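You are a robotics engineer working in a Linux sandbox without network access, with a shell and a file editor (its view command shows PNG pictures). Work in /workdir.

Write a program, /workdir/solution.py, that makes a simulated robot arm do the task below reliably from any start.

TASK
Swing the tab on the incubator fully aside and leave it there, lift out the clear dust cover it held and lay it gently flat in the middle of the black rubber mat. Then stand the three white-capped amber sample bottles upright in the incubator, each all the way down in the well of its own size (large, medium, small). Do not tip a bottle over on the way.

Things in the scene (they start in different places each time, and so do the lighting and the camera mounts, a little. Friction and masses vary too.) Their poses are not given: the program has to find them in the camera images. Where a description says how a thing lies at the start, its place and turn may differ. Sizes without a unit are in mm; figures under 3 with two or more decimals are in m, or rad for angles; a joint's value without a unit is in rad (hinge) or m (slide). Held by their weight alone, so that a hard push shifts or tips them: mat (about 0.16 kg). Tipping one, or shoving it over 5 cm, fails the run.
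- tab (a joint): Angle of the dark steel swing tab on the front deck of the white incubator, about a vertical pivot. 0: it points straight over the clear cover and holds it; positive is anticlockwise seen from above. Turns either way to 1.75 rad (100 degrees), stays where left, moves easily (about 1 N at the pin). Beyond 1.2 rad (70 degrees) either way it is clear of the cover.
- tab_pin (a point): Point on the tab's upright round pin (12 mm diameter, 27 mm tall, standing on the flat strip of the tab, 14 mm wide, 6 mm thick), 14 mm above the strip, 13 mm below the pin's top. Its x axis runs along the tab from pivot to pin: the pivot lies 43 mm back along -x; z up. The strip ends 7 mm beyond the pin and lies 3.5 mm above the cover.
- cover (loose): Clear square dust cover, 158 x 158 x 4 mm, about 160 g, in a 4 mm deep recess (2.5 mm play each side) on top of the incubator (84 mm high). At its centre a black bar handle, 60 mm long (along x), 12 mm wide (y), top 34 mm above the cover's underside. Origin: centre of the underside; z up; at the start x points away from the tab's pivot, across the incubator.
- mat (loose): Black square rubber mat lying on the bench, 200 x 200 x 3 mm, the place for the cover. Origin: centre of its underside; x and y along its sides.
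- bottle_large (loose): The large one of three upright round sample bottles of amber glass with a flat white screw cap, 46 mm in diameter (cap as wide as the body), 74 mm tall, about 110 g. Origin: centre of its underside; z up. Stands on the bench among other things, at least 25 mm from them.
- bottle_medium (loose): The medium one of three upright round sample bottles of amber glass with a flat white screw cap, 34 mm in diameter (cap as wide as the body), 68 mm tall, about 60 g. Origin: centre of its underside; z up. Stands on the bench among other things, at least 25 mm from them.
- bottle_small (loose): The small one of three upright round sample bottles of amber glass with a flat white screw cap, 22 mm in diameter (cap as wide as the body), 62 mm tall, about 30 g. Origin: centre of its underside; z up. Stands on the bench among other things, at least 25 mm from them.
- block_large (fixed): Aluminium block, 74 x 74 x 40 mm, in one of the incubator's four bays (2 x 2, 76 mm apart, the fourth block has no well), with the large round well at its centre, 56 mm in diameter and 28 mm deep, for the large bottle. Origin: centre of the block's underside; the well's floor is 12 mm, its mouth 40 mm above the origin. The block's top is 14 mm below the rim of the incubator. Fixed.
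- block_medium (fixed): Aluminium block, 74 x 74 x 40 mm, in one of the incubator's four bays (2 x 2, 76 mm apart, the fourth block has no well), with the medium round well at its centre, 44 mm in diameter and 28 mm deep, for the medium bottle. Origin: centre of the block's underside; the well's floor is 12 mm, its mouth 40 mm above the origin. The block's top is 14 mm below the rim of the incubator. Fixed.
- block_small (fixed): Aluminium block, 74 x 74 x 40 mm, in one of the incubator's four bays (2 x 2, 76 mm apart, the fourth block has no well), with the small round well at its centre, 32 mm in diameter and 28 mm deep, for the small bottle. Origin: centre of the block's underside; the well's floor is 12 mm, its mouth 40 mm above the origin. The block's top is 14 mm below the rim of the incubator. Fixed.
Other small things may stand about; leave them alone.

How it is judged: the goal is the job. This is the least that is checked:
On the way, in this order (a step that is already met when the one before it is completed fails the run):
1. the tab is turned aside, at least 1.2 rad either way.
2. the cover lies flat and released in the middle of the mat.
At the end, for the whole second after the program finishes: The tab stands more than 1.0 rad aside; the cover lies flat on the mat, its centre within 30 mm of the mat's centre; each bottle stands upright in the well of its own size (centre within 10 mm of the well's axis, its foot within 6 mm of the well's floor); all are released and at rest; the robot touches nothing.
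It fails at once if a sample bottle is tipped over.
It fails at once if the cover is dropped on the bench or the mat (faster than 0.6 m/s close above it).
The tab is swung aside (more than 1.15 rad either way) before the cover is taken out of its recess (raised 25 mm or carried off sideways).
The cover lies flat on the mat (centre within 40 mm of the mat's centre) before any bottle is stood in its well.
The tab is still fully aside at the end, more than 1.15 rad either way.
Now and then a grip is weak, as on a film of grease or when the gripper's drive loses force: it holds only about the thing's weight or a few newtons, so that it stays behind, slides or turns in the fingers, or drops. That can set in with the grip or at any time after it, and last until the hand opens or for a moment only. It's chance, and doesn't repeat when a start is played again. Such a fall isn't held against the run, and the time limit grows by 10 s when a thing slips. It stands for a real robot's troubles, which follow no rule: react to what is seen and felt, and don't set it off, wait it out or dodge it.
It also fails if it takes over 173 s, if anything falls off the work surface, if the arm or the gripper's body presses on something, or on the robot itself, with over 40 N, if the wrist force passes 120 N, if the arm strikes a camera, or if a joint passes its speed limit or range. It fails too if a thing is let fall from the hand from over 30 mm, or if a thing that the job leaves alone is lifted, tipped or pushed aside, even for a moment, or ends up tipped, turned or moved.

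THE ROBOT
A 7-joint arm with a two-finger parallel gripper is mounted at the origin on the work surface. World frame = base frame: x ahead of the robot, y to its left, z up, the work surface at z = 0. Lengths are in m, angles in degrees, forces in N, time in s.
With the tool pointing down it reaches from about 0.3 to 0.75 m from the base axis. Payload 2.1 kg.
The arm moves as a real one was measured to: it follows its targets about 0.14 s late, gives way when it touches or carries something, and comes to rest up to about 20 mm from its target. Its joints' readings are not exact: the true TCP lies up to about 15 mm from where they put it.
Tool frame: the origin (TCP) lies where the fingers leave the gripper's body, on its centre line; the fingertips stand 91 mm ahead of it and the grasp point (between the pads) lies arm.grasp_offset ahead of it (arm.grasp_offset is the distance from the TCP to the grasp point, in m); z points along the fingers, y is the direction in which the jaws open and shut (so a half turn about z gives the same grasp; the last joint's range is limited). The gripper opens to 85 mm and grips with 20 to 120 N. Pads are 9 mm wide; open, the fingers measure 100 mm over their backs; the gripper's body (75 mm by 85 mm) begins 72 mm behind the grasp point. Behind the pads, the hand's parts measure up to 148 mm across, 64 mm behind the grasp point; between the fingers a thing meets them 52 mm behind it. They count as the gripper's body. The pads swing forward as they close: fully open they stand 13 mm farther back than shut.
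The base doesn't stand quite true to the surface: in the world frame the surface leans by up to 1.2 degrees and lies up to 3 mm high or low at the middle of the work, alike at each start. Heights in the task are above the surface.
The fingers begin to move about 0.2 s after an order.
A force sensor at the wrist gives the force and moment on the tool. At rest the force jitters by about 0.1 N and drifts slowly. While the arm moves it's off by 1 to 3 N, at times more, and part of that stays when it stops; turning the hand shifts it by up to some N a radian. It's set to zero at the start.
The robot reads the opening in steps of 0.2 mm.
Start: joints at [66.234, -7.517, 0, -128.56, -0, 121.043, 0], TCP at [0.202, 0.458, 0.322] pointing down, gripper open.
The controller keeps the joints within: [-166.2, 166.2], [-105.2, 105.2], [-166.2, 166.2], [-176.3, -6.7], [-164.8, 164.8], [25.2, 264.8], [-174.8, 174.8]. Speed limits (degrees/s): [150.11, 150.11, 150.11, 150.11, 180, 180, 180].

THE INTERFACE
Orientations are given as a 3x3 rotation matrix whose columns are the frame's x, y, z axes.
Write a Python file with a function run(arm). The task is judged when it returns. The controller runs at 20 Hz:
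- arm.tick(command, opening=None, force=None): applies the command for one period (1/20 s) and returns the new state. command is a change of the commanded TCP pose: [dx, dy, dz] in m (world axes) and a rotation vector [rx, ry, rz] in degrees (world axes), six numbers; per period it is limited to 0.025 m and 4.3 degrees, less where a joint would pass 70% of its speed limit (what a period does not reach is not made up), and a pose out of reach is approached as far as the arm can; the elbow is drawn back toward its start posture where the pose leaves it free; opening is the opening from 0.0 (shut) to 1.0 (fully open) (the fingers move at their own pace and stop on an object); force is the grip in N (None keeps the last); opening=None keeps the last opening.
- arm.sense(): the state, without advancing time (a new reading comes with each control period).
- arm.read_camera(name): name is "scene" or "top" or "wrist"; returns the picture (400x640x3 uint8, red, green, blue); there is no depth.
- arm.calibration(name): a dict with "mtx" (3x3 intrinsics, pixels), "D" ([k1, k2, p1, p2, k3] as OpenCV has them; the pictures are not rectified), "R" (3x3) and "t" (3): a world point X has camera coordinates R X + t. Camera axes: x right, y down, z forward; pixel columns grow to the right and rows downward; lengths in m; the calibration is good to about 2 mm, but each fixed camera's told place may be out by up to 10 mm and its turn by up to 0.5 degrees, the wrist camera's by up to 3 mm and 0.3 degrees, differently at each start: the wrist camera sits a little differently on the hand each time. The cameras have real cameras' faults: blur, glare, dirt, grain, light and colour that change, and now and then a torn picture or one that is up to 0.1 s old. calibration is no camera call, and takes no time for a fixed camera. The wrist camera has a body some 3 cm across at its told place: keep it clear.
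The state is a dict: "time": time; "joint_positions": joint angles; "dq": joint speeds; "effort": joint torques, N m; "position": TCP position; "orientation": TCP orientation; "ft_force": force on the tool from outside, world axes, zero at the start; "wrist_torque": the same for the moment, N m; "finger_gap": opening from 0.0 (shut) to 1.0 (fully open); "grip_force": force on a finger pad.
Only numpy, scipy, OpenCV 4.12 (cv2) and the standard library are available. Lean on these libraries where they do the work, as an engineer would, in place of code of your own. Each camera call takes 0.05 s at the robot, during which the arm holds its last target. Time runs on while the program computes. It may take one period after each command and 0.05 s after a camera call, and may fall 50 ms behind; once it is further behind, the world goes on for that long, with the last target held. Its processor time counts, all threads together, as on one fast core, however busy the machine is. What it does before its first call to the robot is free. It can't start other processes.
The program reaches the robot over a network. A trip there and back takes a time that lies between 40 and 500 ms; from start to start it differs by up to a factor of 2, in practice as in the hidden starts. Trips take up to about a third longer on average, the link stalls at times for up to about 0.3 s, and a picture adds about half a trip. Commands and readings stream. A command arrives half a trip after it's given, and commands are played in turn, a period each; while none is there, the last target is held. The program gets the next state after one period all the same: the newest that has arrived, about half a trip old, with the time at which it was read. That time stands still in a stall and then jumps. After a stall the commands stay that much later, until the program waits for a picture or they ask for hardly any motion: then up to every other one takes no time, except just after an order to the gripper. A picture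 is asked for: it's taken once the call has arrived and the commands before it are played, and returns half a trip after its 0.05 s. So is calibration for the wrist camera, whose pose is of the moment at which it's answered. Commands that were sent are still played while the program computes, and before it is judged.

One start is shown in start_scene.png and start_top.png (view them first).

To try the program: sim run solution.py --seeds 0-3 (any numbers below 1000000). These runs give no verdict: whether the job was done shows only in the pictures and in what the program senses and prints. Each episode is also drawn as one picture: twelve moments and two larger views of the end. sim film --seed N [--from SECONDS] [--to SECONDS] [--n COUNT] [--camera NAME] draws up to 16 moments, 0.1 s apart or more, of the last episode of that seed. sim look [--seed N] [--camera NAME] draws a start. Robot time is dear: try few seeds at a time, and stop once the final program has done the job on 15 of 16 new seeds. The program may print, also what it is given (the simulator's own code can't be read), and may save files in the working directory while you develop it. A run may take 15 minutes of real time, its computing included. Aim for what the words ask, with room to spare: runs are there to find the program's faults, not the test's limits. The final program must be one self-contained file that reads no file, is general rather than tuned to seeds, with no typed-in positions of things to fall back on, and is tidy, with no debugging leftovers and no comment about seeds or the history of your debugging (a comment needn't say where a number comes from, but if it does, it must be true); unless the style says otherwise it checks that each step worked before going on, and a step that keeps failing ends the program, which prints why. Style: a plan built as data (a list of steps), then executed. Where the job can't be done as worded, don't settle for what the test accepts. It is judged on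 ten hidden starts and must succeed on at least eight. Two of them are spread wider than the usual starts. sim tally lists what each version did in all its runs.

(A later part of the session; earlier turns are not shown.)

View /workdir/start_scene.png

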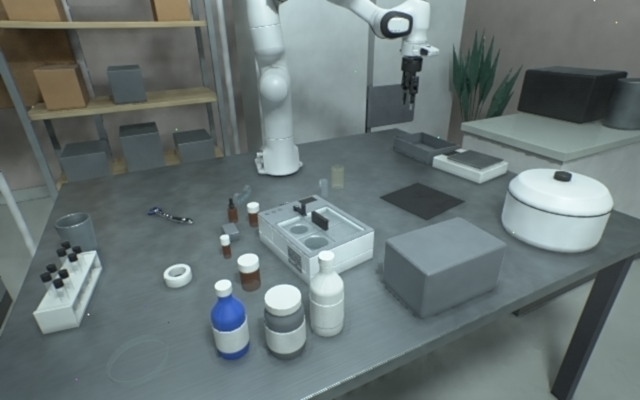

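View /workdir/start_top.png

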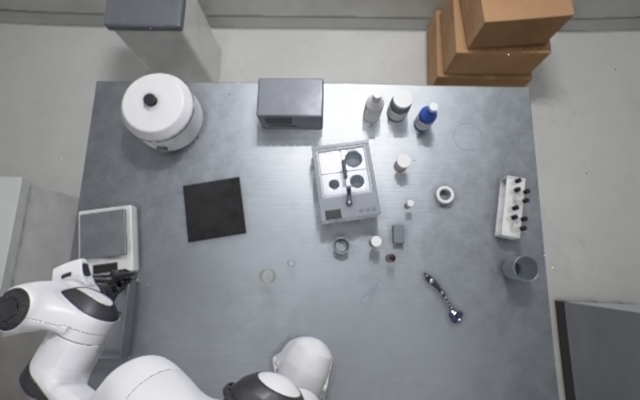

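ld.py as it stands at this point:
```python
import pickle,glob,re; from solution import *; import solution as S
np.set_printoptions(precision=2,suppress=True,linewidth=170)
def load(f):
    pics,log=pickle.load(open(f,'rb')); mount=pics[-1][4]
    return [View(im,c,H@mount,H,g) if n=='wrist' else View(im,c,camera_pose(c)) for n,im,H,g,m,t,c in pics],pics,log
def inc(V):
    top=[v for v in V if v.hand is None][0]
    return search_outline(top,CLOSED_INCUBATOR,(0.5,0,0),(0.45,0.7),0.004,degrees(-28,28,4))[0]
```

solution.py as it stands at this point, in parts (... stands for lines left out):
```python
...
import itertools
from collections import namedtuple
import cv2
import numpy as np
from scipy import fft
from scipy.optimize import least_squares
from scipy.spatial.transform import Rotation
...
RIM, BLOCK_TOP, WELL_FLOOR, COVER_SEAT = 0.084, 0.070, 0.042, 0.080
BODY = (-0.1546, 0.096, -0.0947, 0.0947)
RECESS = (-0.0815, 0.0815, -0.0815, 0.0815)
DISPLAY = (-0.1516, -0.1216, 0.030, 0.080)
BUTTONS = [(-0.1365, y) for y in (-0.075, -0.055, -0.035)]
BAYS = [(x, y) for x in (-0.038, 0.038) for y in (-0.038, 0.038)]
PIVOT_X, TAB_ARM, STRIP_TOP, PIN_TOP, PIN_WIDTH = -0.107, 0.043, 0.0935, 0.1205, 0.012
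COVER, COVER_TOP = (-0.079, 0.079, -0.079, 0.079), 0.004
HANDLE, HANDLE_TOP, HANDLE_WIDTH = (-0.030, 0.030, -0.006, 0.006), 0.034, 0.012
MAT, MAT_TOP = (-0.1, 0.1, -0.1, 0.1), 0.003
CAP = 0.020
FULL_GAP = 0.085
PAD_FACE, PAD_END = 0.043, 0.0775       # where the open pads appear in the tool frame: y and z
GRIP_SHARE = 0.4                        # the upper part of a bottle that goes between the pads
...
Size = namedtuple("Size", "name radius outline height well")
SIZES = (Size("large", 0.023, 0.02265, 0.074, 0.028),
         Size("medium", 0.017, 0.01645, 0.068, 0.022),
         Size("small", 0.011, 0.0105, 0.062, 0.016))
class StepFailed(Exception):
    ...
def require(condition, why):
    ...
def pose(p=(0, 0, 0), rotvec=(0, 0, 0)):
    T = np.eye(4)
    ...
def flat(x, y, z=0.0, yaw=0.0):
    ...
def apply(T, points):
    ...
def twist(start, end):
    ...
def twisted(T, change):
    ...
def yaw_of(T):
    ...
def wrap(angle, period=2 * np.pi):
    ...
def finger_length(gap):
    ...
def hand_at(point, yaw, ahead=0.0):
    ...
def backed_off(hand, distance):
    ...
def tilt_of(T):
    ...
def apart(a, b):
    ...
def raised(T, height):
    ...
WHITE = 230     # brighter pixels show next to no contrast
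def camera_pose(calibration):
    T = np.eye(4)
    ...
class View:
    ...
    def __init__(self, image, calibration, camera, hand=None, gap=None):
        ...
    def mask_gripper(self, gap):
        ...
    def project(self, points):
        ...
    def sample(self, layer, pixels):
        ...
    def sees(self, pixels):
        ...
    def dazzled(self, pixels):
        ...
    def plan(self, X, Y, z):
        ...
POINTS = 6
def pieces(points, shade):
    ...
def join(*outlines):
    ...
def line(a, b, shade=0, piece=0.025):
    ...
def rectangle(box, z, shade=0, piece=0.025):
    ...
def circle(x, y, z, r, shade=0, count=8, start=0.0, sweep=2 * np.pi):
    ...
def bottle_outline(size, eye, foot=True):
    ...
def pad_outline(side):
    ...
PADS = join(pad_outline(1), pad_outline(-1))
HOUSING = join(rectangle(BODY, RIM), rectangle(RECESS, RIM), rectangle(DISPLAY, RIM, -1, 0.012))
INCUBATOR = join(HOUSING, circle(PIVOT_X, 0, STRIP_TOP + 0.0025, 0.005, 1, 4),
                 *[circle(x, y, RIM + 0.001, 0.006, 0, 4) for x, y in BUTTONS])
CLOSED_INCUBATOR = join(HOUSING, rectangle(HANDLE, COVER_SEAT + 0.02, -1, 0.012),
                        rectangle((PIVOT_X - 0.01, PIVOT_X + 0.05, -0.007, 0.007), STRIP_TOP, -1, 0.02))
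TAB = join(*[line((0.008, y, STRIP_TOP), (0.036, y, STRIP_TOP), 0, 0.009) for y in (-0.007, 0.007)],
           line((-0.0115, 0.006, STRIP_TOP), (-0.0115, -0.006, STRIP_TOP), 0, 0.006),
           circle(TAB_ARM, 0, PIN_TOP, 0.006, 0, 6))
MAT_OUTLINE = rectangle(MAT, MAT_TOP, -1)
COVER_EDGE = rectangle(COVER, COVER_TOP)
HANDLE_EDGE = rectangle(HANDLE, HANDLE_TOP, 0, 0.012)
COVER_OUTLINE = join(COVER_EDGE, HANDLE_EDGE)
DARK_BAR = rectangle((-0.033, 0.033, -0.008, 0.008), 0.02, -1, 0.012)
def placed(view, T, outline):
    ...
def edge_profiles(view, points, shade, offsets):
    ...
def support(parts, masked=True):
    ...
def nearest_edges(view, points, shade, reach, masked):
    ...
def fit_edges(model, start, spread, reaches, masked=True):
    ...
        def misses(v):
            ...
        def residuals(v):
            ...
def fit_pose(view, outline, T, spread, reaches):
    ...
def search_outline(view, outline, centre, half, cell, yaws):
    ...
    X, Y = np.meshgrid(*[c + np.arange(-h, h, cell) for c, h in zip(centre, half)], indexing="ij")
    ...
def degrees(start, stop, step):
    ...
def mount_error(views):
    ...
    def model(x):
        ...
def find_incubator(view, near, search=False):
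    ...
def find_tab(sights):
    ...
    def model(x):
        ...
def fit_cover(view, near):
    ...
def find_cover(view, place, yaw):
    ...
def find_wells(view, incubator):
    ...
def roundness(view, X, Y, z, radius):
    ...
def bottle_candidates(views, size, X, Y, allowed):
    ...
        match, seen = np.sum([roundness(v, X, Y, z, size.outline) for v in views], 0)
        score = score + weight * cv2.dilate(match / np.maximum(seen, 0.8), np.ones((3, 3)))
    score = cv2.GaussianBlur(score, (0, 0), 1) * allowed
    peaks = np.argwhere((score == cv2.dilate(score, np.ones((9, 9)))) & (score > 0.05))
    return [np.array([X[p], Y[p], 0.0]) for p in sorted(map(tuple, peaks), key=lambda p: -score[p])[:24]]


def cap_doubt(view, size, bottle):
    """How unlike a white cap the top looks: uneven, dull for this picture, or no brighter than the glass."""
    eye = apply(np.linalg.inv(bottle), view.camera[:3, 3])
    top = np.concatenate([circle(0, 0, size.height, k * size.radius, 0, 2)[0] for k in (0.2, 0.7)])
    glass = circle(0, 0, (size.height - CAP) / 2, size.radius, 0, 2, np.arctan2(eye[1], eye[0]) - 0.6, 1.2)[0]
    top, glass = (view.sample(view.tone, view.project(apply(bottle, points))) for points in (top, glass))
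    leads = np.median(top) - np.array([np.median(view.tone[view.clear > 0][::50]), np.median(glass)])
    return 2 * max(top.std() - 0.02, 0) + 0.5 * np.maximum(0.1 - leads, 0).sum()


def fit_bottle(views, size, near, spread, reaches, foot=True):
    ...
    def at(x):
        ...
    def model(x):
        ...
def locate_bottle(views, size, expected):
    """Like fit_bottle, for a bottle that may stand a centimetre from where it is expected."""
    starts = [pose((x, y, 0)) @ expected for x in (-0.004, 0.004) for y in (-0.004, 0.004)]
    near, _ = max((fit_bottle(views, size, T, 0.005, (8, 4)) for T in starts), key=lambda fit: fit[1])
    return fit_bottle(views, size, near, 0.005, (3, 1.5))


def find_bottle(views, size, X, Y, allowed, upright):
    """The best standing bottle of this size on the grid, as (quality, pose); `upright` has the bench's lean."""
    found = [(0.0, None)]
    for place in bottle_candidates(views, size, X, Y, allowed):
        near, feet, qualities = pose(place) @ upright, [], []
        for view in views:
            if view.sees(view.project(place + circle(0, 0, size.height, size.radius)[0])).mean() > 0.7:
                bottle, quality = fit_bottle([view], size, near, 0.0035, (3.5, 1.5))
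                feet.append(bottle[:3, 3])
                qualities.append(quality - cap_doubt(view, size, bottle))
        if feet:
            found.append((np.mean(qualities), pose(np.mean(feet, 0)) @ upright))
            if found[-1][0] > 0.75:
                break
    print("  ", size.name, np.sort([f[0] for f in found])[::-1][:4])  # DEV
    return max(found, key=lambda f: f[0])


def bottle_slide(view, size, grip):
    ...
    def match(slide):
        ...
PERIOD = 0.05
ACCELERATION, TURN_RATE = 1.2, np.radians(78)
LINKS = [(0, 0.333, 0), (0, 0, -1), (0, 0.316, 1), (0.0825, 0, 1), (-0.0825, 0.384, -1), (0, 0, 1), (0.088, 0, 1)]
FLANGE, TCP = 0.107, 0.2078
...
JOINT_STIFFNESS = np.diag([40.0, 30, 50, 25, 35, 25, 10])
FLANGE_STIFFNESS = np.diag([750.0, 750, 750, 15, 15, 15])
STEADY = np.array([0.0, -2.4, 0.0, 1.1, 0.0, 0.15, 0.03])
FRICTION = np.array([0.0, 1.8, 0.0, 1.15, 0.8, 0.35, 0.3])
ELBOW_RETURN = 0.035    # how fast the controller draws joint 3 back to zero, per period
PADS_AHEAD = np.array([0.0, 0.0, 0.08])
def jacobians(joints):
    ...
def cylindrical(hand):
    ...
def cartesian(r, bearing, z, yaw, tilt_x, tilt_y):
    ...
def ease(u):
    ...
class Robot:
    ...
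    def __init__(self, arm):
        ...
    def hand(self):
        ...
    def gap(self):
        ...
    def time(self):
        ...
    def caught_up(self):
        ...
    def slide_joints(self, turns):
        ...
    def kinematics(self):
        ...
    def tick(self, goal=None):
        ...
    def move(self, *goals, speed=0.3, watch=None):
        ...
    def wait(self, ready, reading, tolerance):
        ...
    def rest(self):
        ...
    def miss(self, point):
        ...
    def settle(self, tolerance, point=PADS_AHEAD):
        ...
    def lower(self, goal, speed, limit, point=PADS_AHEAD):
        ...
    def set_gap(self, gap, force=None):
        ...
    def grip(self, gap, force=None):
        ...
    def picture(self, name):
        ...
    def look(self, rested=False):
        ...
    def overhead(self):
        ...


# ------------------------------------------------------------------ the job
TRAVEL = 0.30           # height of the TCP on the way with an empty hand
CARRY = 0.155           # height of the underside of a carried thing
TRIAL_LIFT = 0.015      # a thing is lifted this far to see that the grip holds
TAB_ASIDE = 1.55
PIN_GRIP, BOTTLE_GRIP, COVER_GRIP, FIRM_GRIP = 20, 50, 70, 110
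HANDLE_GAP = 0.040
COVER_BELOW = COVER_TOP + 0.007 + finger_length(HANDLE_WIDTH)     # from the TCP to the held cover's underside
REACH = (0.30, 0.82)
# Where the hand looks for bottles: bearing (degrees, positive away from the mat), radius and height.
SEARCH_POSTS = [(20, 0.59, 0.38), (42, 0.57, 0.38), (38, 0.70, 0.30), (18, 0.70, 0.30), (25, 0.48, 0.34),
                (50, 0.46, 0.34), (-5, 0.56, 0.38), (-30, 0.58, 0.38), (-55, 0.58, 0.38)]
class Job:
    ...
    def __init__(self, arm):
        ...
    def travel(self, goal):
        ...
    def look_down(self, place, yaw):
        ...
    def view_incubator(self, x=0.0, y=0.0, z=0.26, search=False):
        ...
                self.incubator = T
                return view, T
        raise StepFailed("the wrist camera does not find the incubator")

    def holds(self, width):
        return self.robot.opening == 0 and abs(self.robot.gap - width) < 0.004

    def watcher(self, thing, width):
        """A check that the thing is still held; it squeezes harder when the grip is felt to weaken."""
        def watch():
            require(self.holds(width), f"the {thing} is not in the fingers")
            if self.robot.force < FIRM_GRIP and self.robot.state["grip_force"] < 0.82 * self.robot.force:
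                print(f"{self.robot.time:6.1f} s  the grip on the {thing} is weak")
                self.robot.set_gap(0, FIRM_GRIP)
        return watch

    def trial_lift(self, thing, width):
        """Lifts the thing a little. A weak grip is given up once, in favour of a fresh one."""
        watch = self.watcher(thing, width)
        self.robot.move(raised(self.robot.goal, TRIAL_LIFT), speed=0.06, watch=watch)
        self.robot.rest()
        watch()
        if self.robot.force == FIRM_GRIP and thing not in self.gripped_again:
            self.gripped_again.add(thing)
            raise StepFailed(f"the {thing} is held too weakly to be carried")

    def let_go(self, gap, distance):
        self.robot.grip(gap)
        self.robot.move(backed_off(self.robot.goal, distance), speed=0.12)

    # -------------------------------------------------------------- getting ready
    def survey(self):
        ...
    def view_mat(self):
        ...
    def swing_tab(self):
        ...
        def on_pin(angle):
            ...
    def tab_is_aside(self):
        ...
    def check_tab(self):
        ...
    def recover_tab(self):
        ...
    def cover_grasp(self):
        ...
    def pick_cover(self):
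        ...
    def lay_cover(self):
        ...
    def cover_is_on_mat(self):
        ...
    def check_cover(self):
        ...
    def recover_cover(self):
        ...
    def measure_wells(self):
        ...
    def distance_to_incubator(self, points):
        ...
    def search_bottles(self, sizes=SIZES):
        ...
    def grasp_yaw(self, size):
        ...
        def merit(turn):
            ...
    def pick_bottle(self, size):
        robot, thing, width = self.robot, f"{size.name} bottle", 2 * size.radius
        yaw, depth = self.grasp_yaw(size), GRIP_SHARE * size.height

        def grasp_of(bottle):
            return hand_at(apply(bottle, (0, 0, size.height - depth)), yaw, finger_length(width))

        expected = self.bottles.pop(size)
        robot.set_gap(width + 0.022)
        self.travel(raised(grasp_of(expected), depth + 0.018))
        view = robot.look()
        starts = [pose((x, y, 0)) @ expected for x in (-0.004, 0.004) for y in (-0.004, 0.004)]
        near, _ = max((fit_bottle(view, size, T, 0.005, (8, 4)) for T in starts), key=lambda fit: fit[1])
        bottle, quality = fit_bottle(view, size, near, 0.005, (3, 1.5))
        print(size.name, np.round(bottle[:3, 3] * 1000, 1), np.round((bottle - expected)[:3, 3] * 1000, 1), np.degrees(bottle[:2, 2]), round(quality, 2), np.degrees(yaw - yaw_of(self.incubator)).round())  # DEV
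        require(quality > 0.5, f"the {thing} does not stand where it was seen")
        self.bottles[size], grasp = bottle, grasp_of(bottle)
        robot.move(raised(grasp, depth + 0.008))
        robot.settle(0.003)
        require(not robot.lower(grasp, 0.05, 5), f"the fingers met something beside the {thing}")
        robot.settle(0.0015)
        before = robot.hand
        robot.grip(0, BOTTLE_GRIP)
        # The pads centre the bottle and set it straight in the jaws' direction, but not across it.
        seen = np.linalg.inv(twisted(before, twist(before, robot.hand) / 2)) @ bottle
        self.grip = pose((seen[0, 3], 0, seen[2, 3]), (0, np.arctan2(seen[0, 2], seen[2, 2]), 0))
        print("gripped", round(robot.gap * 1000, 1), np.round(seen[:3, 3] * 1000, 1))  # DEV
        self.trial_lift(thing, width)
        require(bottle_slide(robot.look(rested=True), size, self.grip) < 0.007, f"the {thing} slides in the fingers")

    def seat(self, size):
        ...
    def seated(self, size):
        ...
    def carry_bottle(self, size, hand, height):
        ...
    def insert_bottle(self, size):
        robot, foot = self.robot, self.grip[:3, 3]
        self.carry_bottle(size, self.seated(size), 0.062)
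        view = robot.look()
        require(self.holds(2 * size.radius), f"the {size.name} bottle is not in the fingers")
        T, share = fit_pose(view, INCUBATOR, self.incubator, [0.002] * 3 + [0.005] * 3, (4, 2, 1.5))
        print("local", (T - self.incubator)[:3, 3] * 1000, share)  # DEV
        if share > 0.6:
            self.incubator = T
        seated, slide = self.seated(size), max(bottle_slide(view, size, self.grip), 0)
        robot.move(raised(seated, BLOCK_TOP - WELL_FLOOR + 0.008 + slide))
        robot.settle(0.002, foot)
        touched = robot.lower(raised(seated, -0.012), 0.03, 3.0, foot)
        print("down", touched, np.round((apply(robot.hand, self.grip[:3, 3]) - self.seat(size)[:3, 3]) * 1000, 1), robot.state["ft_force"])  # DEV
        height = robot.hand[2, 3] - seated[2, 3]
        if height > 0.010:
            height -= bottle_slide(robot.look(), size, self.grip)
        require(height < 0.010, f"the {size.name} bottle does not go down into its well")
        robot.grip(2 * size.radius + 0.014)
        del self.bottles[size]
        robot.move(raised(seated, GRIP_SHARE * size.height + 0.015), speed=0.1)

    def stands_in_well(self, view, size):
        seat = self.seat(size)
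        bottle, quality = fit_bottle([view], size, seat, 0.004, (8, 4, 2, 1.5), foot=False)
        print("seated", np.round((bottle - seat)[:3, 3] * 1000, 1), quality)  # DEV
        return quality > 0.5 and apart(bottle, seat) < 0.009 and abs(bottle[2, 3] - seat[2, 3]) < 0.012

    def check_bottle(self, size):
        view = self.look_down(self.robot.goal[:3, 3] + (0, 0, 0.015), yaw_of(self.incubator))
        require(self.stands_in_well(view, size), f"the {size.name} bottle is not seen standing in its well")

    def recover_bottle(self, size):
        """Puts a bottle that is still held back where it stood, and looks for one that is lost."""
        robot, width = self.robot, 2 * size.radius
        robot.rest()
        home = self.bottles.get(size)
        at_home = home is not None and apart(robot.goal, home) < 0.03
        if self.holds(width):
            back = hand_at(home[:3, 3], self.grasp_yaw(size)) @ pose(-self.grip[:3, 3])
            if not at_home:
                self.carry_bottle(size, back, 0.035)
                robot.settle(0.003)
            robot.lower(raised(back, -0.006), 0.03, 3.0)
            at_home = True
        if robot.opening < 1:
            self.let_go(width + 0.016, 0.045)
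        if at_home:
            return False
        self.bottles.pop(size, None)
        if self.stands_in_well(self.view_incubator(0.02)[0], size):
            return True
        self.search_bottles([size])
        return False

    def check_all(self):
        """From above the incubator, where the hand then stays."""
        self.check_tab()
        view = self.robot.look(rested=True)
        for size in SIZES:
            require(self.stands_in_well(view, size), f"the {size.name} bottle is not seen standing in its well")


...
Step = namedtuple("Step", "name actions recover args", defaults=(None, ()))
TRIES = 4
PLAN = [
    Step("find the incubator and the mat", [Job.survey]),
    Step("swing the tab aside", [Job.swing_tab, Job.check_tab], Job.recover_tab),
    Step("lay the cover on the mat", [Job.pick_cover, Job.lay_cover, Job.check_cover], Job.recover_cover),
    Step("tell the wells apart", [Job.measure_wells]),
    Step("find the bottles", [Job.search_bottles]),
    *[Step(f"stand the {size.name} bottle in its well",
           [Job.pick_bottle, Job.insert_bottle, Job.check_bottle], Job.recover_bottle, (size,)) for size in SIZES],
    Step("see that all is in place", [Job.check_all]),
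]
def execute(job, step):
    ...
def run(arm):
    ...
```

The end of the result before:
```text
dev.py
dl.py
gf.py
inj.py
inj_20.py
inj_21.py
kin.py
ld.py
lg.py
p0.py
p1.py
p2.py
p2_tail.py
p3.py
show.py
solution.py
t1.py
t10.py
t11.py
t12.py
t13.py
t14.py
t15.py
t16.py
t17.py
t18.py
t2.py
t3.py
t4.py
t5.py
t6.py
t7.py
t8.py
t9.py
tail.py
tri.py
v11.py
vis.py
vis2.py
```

```bash
cd /workdir && cat > t19.py <<'E'
from ld import *
import sys
for f in sorted(glob.glob('r/*.pkl'))[-12:]:
    V,pics,log=load(f)
    I=inc(V); I,_=find_incubator(V[3],I,True); I,sh=find_incubator(V[4],I)
    # the wells view: the last open look over the incubator before the search
    last=V[-1]; I,sh=find_incubator(last,I)
    best=None
    for k,v in enumerate(V[5:],5):
        if v.hand is not None and abs(v.hand[2,3]-0.26)<0.02 and apart(v.hand,I)<0.03 and pics[k][5]>28: best=k;break
    Iw,_=find_incubator(V[best],I); bays,cl=find_wells(V[best],Iw)
    q=lambda v,T:[round(fit_bottle([v],s,T@pose((*bays[s],WELL_FLOOR)),0.004,(8,4,2,1.5),foot=False)[1],2) for s in SIZES]
    def ok(v,T):
        o=[]
        for s in SIZES:
            seat=T@pose((*bays[s],WELL_FLOOR)); b,qq=fit_bottle([v],s,seat,0.004,(8,4,2,1.5),foot=False); o.append((round(float(qq),2),int(apart(b,seat)*1000),int((b-seat)[2,3]*1000)))
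        return o
    print(f,round(sh,2),round(cl,2),'empty',ok(V[best],Iw),'full',ok(last,I))
    X, Y = np.meshgrid(np.arange(0.15, REACH[1], 0.0025), np.arange(-0.7, 0.7, 0.0025), indexing="ij")
    j=Job.__new__(Job); j.incubator=Iw
    allowed = ((np.hypot(X, Y) > REACH[0]) & (np.hypot(X, Y) < REACH[1]) & (j.distance_to_incubator(np.dstack([X, Y, 0 * X])) > 0.02))
    up=pose(-Iw[:3,3])@Iw
    for s in SIZES:
        qq,b=find_bottle(V[best+1:best+3],s,X,Y,allowed,up)
        if b is None: continue
        for v in V[best+3:]:
            if v.gap>2*s.radius+0.012 and apart(v.hand,b)<0.015 and v.hand[2,3]<0.21:
                T,q2=locate_bottle([v],s,b); print('      close',round(q2,2),(T-b)[:3,3]*1000, 'plane z',round(1000*(T[2,3]-(Iw[2,3]-(T[:2,3]-Iw[:2,3])@Iw[:2,2])),1)); break
E
python t19.py
```

```text
r/228142723.pkl 0.87 0.87 empty [(0.44, 2, 1), (0.39, 0, 2), (0.52, 2, 1)] full [(0.62, 1, 0), (0.91, 1, 0), (0.8, 3, 0)]
   large [0.87 0.  ]
Traceback (most recent call last):
  File "/workdir/t19.py", line 27, in <module>
    if v.gap>2*s.radius+0.012 and apart(v.hand,b)<0.015 and v.hand[2,3]<0.21:
       ^^^^^
AttributeError: 'View' object has no attribute 'gap'
```

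```bash
cd /workdir && sed -i 's/for v in V\[best+3:\]:/for v,p in zip(V[best+3:],pics[best+3:]):/; s/v.gap>/p[3]>/' t19.py && python t19.py
```

```text
r/228142723.pkl 0.87 0.87 empty [(0.44, 2, 1), (0.39, 0, 2), (0.52, 2, 1)] full [(0.62, 1, 0), (0.91, 1, 0), (0.8, 3, 0)]
   large [0.87 0.  ]
      close 0.75 [-2.96  0.38  3.46] plane z 2.1
   medium [0.83 0.  ]
      close 0.69 [-0.56  0.08  6.3 ] plane z -0.4
   small [0.84 0.  ]
      close 0.73 [-1.74  0.46  7.04] plane z 1.3
r/228148985.pkl 0.82 0.87 empty [(0.43, 3, 8), (0.64, 2, 1), (0.45, 2, 0)] full [(0.81, 1, 1), (0.83, 0, 1), (0.8, 2, 0)]
   large [0.8 0. ]
      close 0.73 [1.4  0.39 2.74] plane z 2.6
   medium [0.84 0.  ]
      close 0.82 [-0.1   0.76  2.42] plane z 3.5
   small [0.74 0.46 0.4  0.32]
      close 0.76 [-0.17  1.55  5.58] plane z 4.0
r/228157396.pkl 0.9 0.87 empty [(0.44, 4, -4), (0.62, 2, 3), (0.35, 2, 0)] full [(0.9, 3, 0), (0.87, 3, -1), (0.89, 3, -1)]
   large [0.78 0.  ]
      close 0.73 [-1.67  1.58  4.04] plane z 1.3
   medium [0.8 0. ]
      close 0.83 [-1.58  2.83  6.6 ] plane z 2.3
   small [0.78 0.  ]
      close 0.85 [0.83 0.45 1.09] plane z -1.2
r/228221742.pkl 0.87 0.85 empty [(0.58, 2, 1), (0.6, 3, 2), (0.33, 2, 0)] full [(0.85, 2, -1), (0.84, 1, 0), (0.84, 1, -2)]
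   large [0.89 0.  ]
      close 0.81 [-0.62 -1.24  3.42] plane z 4.7
   medium [0.34 0.33 0.2  0.19]
      close 0.37 [-1.28 -2.02  4.82] plane z 5.3
   small [0.74 0.41 0.34 0.32]
      close 0.81 [-1.66  0.25  5.13] plane z 5.6
r/228550449.pkl 0.88 0.86 empty [(0.44, 3, 1), (0.36, 2, 1), (0.37, 1, -2)] full [(0.86, 1, 0), (0.82, 2, 0), (0.89, 2, 0)]
   large [0.75 0.  ]
      close 0.78 [-0.42  0.63  4.07] plane z -0.5
   medium [0.72 0.41 0.36 0.28]
      close 0.79 [-0.43  1.7   6.77] plane z 1.5
   small [0.8 0. ]
      close 0.84 [-2.12  2.27  4.75] plane z 0.3
r/228562805.pkl 0.9 0.87 empty [(0.73, 7, 10), (0.48, 5, -3), (0.6, 3, 3)] full [(0.89, 2, 0), (0.86, 1, -1), (0.85, 4, 2)]
   large [0.88 0.  ]
      close 0.75 [ 0.14 -0.4   4.69] plane z -1.3
   medium [0.82 0.  ]
      close 0.76 [-2.1   0.79  1.8 ] plane z -0.9
   small [0.83 0.  ]
      close 0.74 [-0.8   0.62  3.21] plane z -2.6
r/228581029.pkl 0.85 0.87 empty [(0.59, 3, -1), (0.67, 5, 5), (0.45, 7, -3)] full [(0.92, 2, 1), (0.77, 2, 0), (0.79, 1, 0)]
   large [0.77 0.  ]
      close 0.76 [ 0.92  1.   -0.19] plane z -7.2
   medium [0.86 0.  ]
      close 0.77 [-0.92  2.36  2.32] plane z -5.0
   small [0.85 0.03 0.  ]
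      close 0.78 [0.04 2.21 1.01] plane z -7.3
r/228610343.pkl 0.85 0.79 empty [(0.68, 7, 10), (0.52, 4, 2), (0.38, 5, -3)] full [(0.82, 3, -1), (0.82, 1, 0), (0.85, 0, -2)]
   large [0.79 0.  ]
      close 0.78 [-2.56  3.37  5.91] plane z 6.7
   medium [0.74 0.42 0.33 0.3 ]
      close 0.78 [-3.68  3.06  7.8 ] plane z 7.5
   small [0.44 0.41 0.39 0.38]
r/229890646.pkl 0.88 0.88 empty [(0.44, 4, -2), (0.48, 2, -1), (0.61, 3, 3)] full [(0.9, 2, 0), (0.89, 3, -1), (0.87, 2, -1)]
   large [0.8 0. ]
      close 0.84 [-1.19  1.88  3.91] plane z 1.6
   medium [0.86 0.  ]
      close 0.88 [-2.69  3.74  6.15] plane z 3.8
   small [0.85 0.  ]
      close 0.85 [-2.33  3.81  9.34] plane z 3.9
r/230092345.pkl 0.9 0.85 empty [(0.51, 4, 2), (0.55, 1, 5), (0.35, 0, 2)] full [(0.89, 1, 0), (0.8, 1, 0), (0.88, 3, -1)]
   large [ 0.77  0.   -0.25]
      close 0.83 [ 0.13 -0.19  1.88] plane z 2.4
   medium [0.82 0.  ]
      close 0.81 [-2.78  0.33  3.47] plane z 7.2
   small [0.76 0.  ]
      close 0.86 [ 0.22 -1.49  0.32] plane z 2.5
r/230304494.pkl 0.96 0.88 empty [(0.68, 1, -2), (0.51, 3, 2), (0.53, 1, 0)] full [(0.81, 2, 6), (0.92, 4, 0), (0.87, 2, 0)]
   large [0.84 0.  ]
      close 0.81 [-2.25  2.07  5.67] plane z 3.1
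   medium [0.83 0.  ]
      close 0.85 [-1.36  0.46  3.52] plane z 0.1
   small [0.83 0.  ]
      close 0.83 [-2.88  0.2   6.23] plane z -0.8
r/230307654.pkl 0.9 0.8 empty [(0.45, 5, -2), (0.5, 3, 0), (0.49, 6, 1)] full [(0.84, 2, 0), (0.82, 1, -1), (0.7, 1, -2)]
   large [0.67 0.29 0.27 0.25]
      close 0.75 [-5.55  2.61  6.68] plane z -4.0
   medium [0.85 0.  ]
      close 0.76 [-3.08  2.32  5.25] plane z 0.4
   small [ 0.79  0.   -0.11]
      close 0.7 [ 0.92 -0.59 -3.36] plane z -4.5
```

```bash
cd /workdir && cat > t20.py <<'E'
from ld import *
for f in sorted(glob.glob('r/*.pkl'))[-12:]:
    V,pics,log=load(f)
    I=inc(V); I,_=find_incubator(V[3],I,True); I,sh=find_incubator(V[4],I)
    for k,v in enumerate(V[5:],5):
        if v.hand is not None and abs(v.hand[2,3]-0.26)<0.02 and apart(v.hand,I)<0.03 and pics[k][5]>28: best=k;break
    Iw,_=find_incubator(V[best],I); bays,cl=find_wells(V[best],Iw)
    def ok(v,T,ss=SIZES):
        o=[]
        for s in ss:
            seat=T@pose((*bays[s],WELL_FLOOR)); b,qq=fit_bottle([v],s,seat,0.004,(8,4,2,1.5),foot=False)
            top = np.concatenate([circle(0, 0, s.height, k * s.radius, 0, 2)[0] for k in (0.2, 0.7)])
            px=v.project(apply(b,top)); t=v.sample(v.tone,px)[v.sees(px)]
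            o.append('%.2f/%.2f/%5.2f'%(qq,t.std(),np.median(t)-np.median(v.tone[v.clear>0][::50])))
        return '  '.join(o)
    print(f[2:],'E',ok(V[best],Iw),'  F',ok(V[-1],find_incubator(V[-1],Iw)[0]))
    o=[]
    for k in range(best+3,len(V)-2):
        if pics[k][3]>0.08 and pics[k-1][3]<0.05 and apart(V[k].hand,Iw)<0.08:
            s=min(SIZES,key=lambda s:abs(2*s.radius-0.002-pics[k-1][3])); o.append(ok(V[k],find_incubator(V[k],Iw)[0],[s]))
    print(' '*68,'C','  '.join(o))
E
python t20.py
```

```text
228142723.pkl E 0.44/0.30/-0.32  0.39/0.29/-0.47  0.59/0.13/-0.64   F 0.63/0.06/ 0.21  0.91/0.01/ 0.35  0.80/0.01/ 0.35
                                                                     C 0.79/0.10/ 0.28  0.84/0.10/ 0.32
228148985.pkl E 0.51/0.32/-0.31  0.60/0.15/-0.53  0.45/0.36/ 0.14   F 0.81/0.00/ 0.47  0.79/0.00/ 0.47  0.80/0.00/ 0.46
                                                                     C 0.85/0.01/ 0.50  0.84/0.00/ 0.49
228157396.pkl E 0.49/0.27/-0.53  0.62/0.14/-0.64  0.35/0.30/-0.30   F 0.90/0.04/ 0.38  0.87/0.03/ 0.34  0.89/0.02/ 0.32
                                                                     C 0.87/0.15/ 0.15  0.77/0.11/ 0.06
228221742.pkl E 0.49/0.40/-0.22  0.60/0.09/-0.36  0.33/0.38/ 0.05   F 0.85/0.01/ 0.41  0.84/0.01/ 0.37  0.84/0.01/ 0.41
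                                                                     C 0.84/0.01/ 0.40  0.85/0.01/ 0.42
228550449.pkl E 0.44/0.30/-0.54  0.36/0.34/-0.41  0.37/0.34/-0.26   F 0.86/0.04/ 0.36  0.82/0.05/ 0.23  0.89/0.02/ 0.35
                                                                     C 0.85/0.14/ 0.40  0.89/0.04/ 0.53
228562805.pkl E 0.73/0.18/-0.47  0.48/0.23/-0.60  0.51/0.18/-0.72   F 0.89/0.02/ 0.45  0.86/0.02/ 0.42  0.85/0.01/ 0.41
                                                                     C 0.86/0.01/ 0.40  0.87/0.02/ 0.40
228581029.pkl E 0.48/0.30/-0.52  0.63/0.10/-0.48  0.45/0.05/-0.32   F 0.92/0.01/ 0.52  0.77/0.01/ 0.51  0.79/0.01/ 0.54
                                                                     C 0.84/0.01/ 0.48  0.76/0.01/ 0.53
228610343.pkl E 0.68/0.13/-0.30  0.52/0.10/-0.12  0.38/0.03/-0.02   F 0.82/0.05/ 0.42  0.82/0.03/ 0.51  0.85/0.02/ 0.46
                                                                     C 0.82/0.04/ 0.50  0.78/0.02/ 0.53
229890646.pkl E 0.44/0.37/-0.14  0.48/0.31/-0.33  0.61/0.23/-1.00   F 0.90/0.01/ 0.45  0.89/0.01/ 0.45  0.87/0.01/ 0.44
                                                                     C 0.90/0.00/ 0.45  0.91/0.00/ 0.46  0.86/0.01/ 0.44
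230092345.pkl E 0.55/0.13/-0.38  0.55/0.14/-0.39  0.35/0.37/-0.02   F 0.89/0.01/ 0.50  0.80/0.01/ 0.55  0.88/0.01/ 0.52
                                                                     C 0.82/0.02/ 0.52  0.87/0.01/ 0.60  0.86/0.02/ 0.46
230304494.pkl E 0.72/0.16/-0.38  0.51/0.35/-0.39  0.53/0.19/-0.79   F 0.81/0.03/ 0.52  0.92/0.00/ 0.51  0.87/0.01/ 0.47
                                                                     C 0.86/0.01/ 0.53  0.89/0.01/ 0.51  0.76/0.01/ 0.49
230307654.pkl E 0.39/0.28/-0.24  0.50/0.08/-0.28  0.49/0.04/ 0.47   F 0.84/0.00/ 0.43  0.82/0.00/ 0.42  0.70/0.00/ 0.44
                                                                     C 0.83/0.00/ 0.42  0.74/0.00/ 0.38  0.66/0.00/ 0.41
```

```bash
cd /workdir && python - <<'E'
s=open('solution.py').read()
def rep(a,b,n=1):
    global s
    assert s.count(a)==n,(a,s.count(a))
    s=s.replace(a,b)
a=s.index('def cap_doubt'); b=s.index('def find_bottle')
s=s[:a]+'''def cap_doubt(view, size, bottle, sunk=False):
    """How unlike a white cap the top looks: dull for this picture, uneven, or no brighter than the glass.

    Of a bottle `sunk` in its well only the first counts: its glass is hidden and the hand shades its cap.
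    """
    eye = apply(np.linalg.inv(bottle), view.camera[:3, 3])
    top = np.concatenate([circle(0, 0, size.height, k * size.radius, 0, 2)[0] for k in (0.2, 0.7)])
    glass = circle(0, 0, (size.height - CAP) / 2, size.radius, 0, 2, np.arctan2(eye[1], eye[0]) - 0.6, 1.2)[0]
    top, glass = (view.sample(view.tone, view.project(apply(bottle, points))) for points in (top, glass))
    dull, dark = (0.5 * max(np.median(other) + 0.1 - np.median(top), 0)
                  for other in (view.tone[view.clear > 0][::50], glass))
    return dull if sunk else dull + dark + 2 * max(top.std() - 0.02, 0)


def fit_bottle(view, size, near, spread, reaches, foot=True):
    """The pose of a bottle close to the pose `near`, and how well it fits from 0 to 1."""
    outline = bottle_outline(size, apply(np.linalg.inv(near), view.camera[:3, 3]), foot)

    def at(x):
        return near @ pose(x[:3] + (0, 0, size.height), (x[3], x[4], 0)) @ pose((0, 0, -size.height))

    x, share = fit_edges(lambda x: [placed(view, at(x), outline)], np.zeros(5), [spread] * 3 + [0.015] * 2, reaches)
    return at(x), (share + support([placed(view, at(x), outline)])) / 2


def locate_bottle(view, size, expected):
    """Like fit_bottle, for a bottle that may stand a centimetre from where it is expected."""
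    starts = [pose((x, y, 0)) @ expected for x in (-0.004, 0.004) for y in (-0.004, 0.004)]
    near, _ = max((fit_bottle(view, size, T, 0.005, (8, 4)) for T in starts), key=lambda fit: fit[1])
    return fit_bottle(view, size, near, 0.005, (3, 1.5))


def stands_in_well(view, size, seat):
    bottle, quality = fit_bottle(view, size, seat, 0.004, (8, 4, 2, 1.5), foot=False)
    quality -= cap_doubt(view, size, bottle, sunk=True)
    print("seated", np.round((bottle - seat)[:3, 3] * 1000, 1), quality)  # DEV
    return quality > 0.56 and apart(bottle, seat) < 0.009 and abs(bottle[2, 3] - seat[2, 3]) < 0.012


'''+s[b:]
rep("fit_bottle([view], size, near, 0.0035","fit_bottle(view, size, near, 0.0035")
rep('''        view = robot.look()
        starts = [pose((x, y, 0)) @ expected for x in (-0.004, 0.004) for y in (-0.004, 0.004)]
        near, _ = max((fit_bottle(view, size, T, 0.005, (8, 4)) for T in starts), key=lambda fit: fit[1])
        bottle, quality = fit_bottle(view, size, near, 0.005, (3, 1.5))
''','''        bottle, quality = locate_bottle(robot.look(), size, expected)
''')
rep('require(quality > 0.5, f"the {thing} does not','require(quality > 0.53, f"the {thing} does not')
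a=s.index('    def stands_in_well(self'); b=s.index('    def recover_bottle')
s=s[:a]+'''    def is_in_well(self, size, view):
        """Whether the picture shows the bottle in its well, or else one from another side, out of the glare."""
        others = (self.view_incubator(0.04, y)[0] for y in (0.045, -0.045))
        return any(stands_in_well(v, size, self.seat(size)) for v in itertools.chain([view], others))

    def check_bottle(self, size):
        view = self.look_down(self.robot.goal[:3, 3] + (0, 0, 0.015), yaw_of(self.incubator))
        require(self.is_in_well(size, view), f"the {size.name} bottle is not seen standing in its well")

'''+s[b:]
rep("if self.stands_in_well(self.view_incubator(0.02)[0], size):","if stands_in_well(self.view_incubator(0.02)[0], size, self.seat(size)):")
rep("require(self.stands_in_well(view, size), f\"the","require(self.is_in_well(size, view), f\"the")
rep("raised(seated, -0.012)","raised(seated, -0.018)")
# weak grips
a=s.index('    def watcher('); b=s.index('    def let_go')
s=s[:a]+'''    def watcher(self, thing, width):
        """A check that the thing is still held."""
        return lambda: require(self.holds(width), f"the {thing} is not in the fingers")

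    def trial_lift(self, thing, width):
        """Lifts the thing a little. A grip that is felt to be weak is given up once, for a fresh one."""
        robot, watch = self.robot, self.watcher(thing, width)
        robot.move(raised(robot.goal, TRIAL_LIFT), speed=0.06, watch=watch)
        robot.rest()
        watch()
        if robot.state["grip_force"] < 0.82 * robot.force and thing not in self.gripped_again:
            self.gripped_again.add(thing)
            raise StepFailed(f"the {thing} is held too weakly to be carried")

'''+s[b:]
rep("PIN_GRIP, BOTTLE_GRIP, COVER_GRIP, FIRM_GRIP = 20, 50, 70, 110","PIN_GRIP, BOTTLE_GRIP, COVER_GRIP = 20, 50, 70")
open('solution.py','w').write(s)
E
cat gf.py; python gf.py r/2285*.pkl r/2286*.pkl r/229*.pkl r/2281*.pkl; cat inj.py
```

```text
import pickle,sys,numpy as np
for f in sys.argv[1:]:
    pics,log=pickle.load(open(f,'rb')); seg=[]; out=[]
    for s,g,o,t in log+[(0,0,1,0)]:
        if o==0: seg.append((s['grip_force'],s['finger_gap']*85))
        elif seg:
            a=np.array(seg[18:] or seg); out.append('%.0f-%.0f/%.1f'%(a[:,0].min(),a[:,0].max(),np.ptp(a[:,1]))); seg=[]
    print(f,out)
r/228550449.pkl ['24-25/0.0', '55-70/0.6', '24-51/0.8', '51-52/0.0', '50-59/0.0']
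r/228562805.pkl ['24-24/0.0', '69-72/0.0', '52-53/0.0', '52-52/0.0', '50-56/0.0']
r/228581029.pkl ['24-24/0.0', '0-20/11.2', '69-70/0.0', '52-54/0.0', '51-52/0.0', '49-54/0.0']
r/228610343.pkl ['24-25/0.0', '70-71/0.0', '54-54/0.0', '51-52/0.0', '50-55/0.0']
r/229890646.pkl ['23-23/0.0', '0-70/17.6', '69-70/0.0', '54-54/0.0', '52-52/0.0', '21-52/1.5', '52-55/0.0']
r/228142723.pkl ['23-24/0.0', '68-69/0.0', '54-55/0.0', '51-51/0.0', '50-52/0.0']
r/228148985.pkl ['23-25/0.0', '68-69/0.0', '32-51/0.4', '50-51/0.0', '51-51/0.0']
r/228157396.pkl ['23-26/0.0', '69-70/0.0', '53-55/0.0', '51-53/0.0', '49-62/0.0']

_run2 = run
def run(arm):
    class A:
        n = None; done = False
        def __getattr__(s, k): return getattr(arm, k)
        def tick(s, c, o, f):
            st = arm.sense(); g = st['finger_gap'] * 85
            if not s.done and o == 0 and abs(g - WIDTH) < 2.5 and st['grip_force'] > 40:
                if s.n is None: s.n = np.array(st['position'])
                if np.linalg.norm((st['position'] - s.n)[:2]) > DIST: s.done = True; s.k = 7; print('INJECT', st['time'], st['position'])
            if s.done and s.k > 0: s.k -= 1; o = (WIDTH + 8) / 85
            return arm.tick(c, o, f)
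    _run2(A())
```

```bash
cd /workdir && cat > inj2.py <<'E'

_run2 = run
def run(arm):
    todo = {32: lambda p, p0: p[2] - p0[2] > 0.008,
            19.5: lambda p, p0: np.linalg.norm((p - p0)[:2]) > 0.08 and np.hypot(*(p - A.top)[:2]) < 0.02 and p[2] < 0.215}
    class A:
        p0 = None; k = 0; top = np.zeros(3)
        def __getattr__(s, k): return getattr(arm, k)
        def tick(s, c, o, f):
            st = arm.sense(); g = st['finger_gap'] * 85; p = np.array(st['position'])
            if p[2] > 0.235: A.top = p
            if o > 0: s.p0 = None
            for w in list(todo):
                if o == 0 and abs(g - w) < 2.5 and st['grip_force'] > 40:
                    if s.p0 is None: s.p0 = p
                    if todo[w](p, s.p0): del todo[w]; s.k = 7; s.w = w; print('INJECT', w, st['time'], p)
            if s.k > 0: s.k -= 1; o = (s.w + 8) / 85
            return arm.tick(c, o, f)
    _run2(A())
E
cat solution.py tail.py inj2.py > inj_24.py; sim run inj_24.py --seeds 24 | tee -a runs.log | grep -v 'miss\|^    inc'
```

```text
seed 24: ran (104.45 s, 1.8 s of it while the program computed)
  peaks (forces smoothed over 0.04 s; joint_speed as a share of its limit): {'wrist_N': 9.86, 'joint_speed': 0.4}
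  printed:
    mat [349.5 428.5 -10.6] 1.0
    mount [-2.39  3.15  0.27] 0.859375 tab 0.11810215689486508 0.7605493075475849
       7.5 s  done: find the incubator and the mat
    tab 1.52546382069903 0.7558121249886779
      17.7 s  done: swing the tab aside
    cover down True [1.89 1.04 1.23] [-1.72 -1.71  4.6 ]
    cover 0.7564723148806959 [0.85 0.74 7.05] 1.1947759230987753
      31.6 s  done: lay the cover on the mat
    wells {'large': (0.038, -0.038), 'medium': (-0.038, 0.038), 'small': (-0.038, -0.038)} 0.8682743122642438
      35.4 s  done: tell the wells apart
       large [0.75 0.25 0.22 0.15]
       medium [0.78 0.  ]
       small [0.82 0.  ]
      39.9 s  done: find the bottles
    large [ 543.2 -224.1    7.1] [-0.6  1.1  4.4] [-2.25  1.99] 0.68 0.0
    gripped 43.9 [  1.3   1.5 131.7]
    slide -0.003 0.7 0.36
    local [ 1.15 -1.15  0.41] 0.8076923076923077
    slide -0.003 0.83 0.41
    down True [1.8 0.4 1.4] [-0.48  0.7   3.68]
    seated [ 1.1 -2.4  0.7] 0.8209019159893507
      59.8 s  done: stand the large bottle in its well
    medium [ 475.5 -418.9    8.9] [-1.6  1.5  2.4] [-1.43  2.56] 0.82 0.0
    gripped 31.8 [  0.8   1.9 130.3]
    INJECT 32 67.225 [ 0.48 -0.42  0.15]
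    slide 0.009 0.72 0.72
      67.8 s  failed to stand the medium bottle in its well: the medium bottle slides in the fingers
    medium [ 476.9 -419.6    9.5] [ 1.3 -0.7  0.6] [-1.5   2.49] 0.81 0.0
    gripped 31.8 [  1.    1.5 129.6]
    slide -0.002 0.76 0.37
    local [-0.83  0.98  0.35] 0.8548387096774194
    slide 0.0 0.7 0.46
    down True [1.7 0.6 0. ] [-0.3   0.48  3.48]
    seated [ 1.1 -1.4 -1. ] 0.7657377406307695
      84.3 s  done: stand the medium bottle in its well
    small [ 555.8 -358.5    9.3] [-2.5  2.6  5.5] [-2.07  2.36] 0.72 0.0
    gripped 19.5 [  1.5   1.6 127.2]
    slide 0.002 0.65 0.33
    local [ 0.38 -0.88  0.54] 0.873015873015873
    slide -0.003 0.85 0.35
    INJECT 19.5 96.1583 [0.59 0.   0.21]
    down True [ 3.4 -1.1 26.1] [0.25 0.1  0.75]
    slide 0.007 0.65 0.65
      98.2 s  failed to stand the small bottle in its well: the small bottle does not go down into its well
    seated [3.2 2.8 2.3] 0.7964315385445009
     101.6 s  done: stand the small bottle in its well
    tab 1.5265997550073387 0.7554142570121787
    seated [ 2.9 -2.8  0.9] 0.7773179788040363
    seated [ 0.3 -1.3  0.5] 0.8170068681451781
    seated [3.4 2.8 2.5] 0.8727744734327803
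     103.0 s  done: see that all is in place
    saved r/231299202.pkl
seed 24 drawn, picture: /workdir/pics/film_23_24.png
1 run
```

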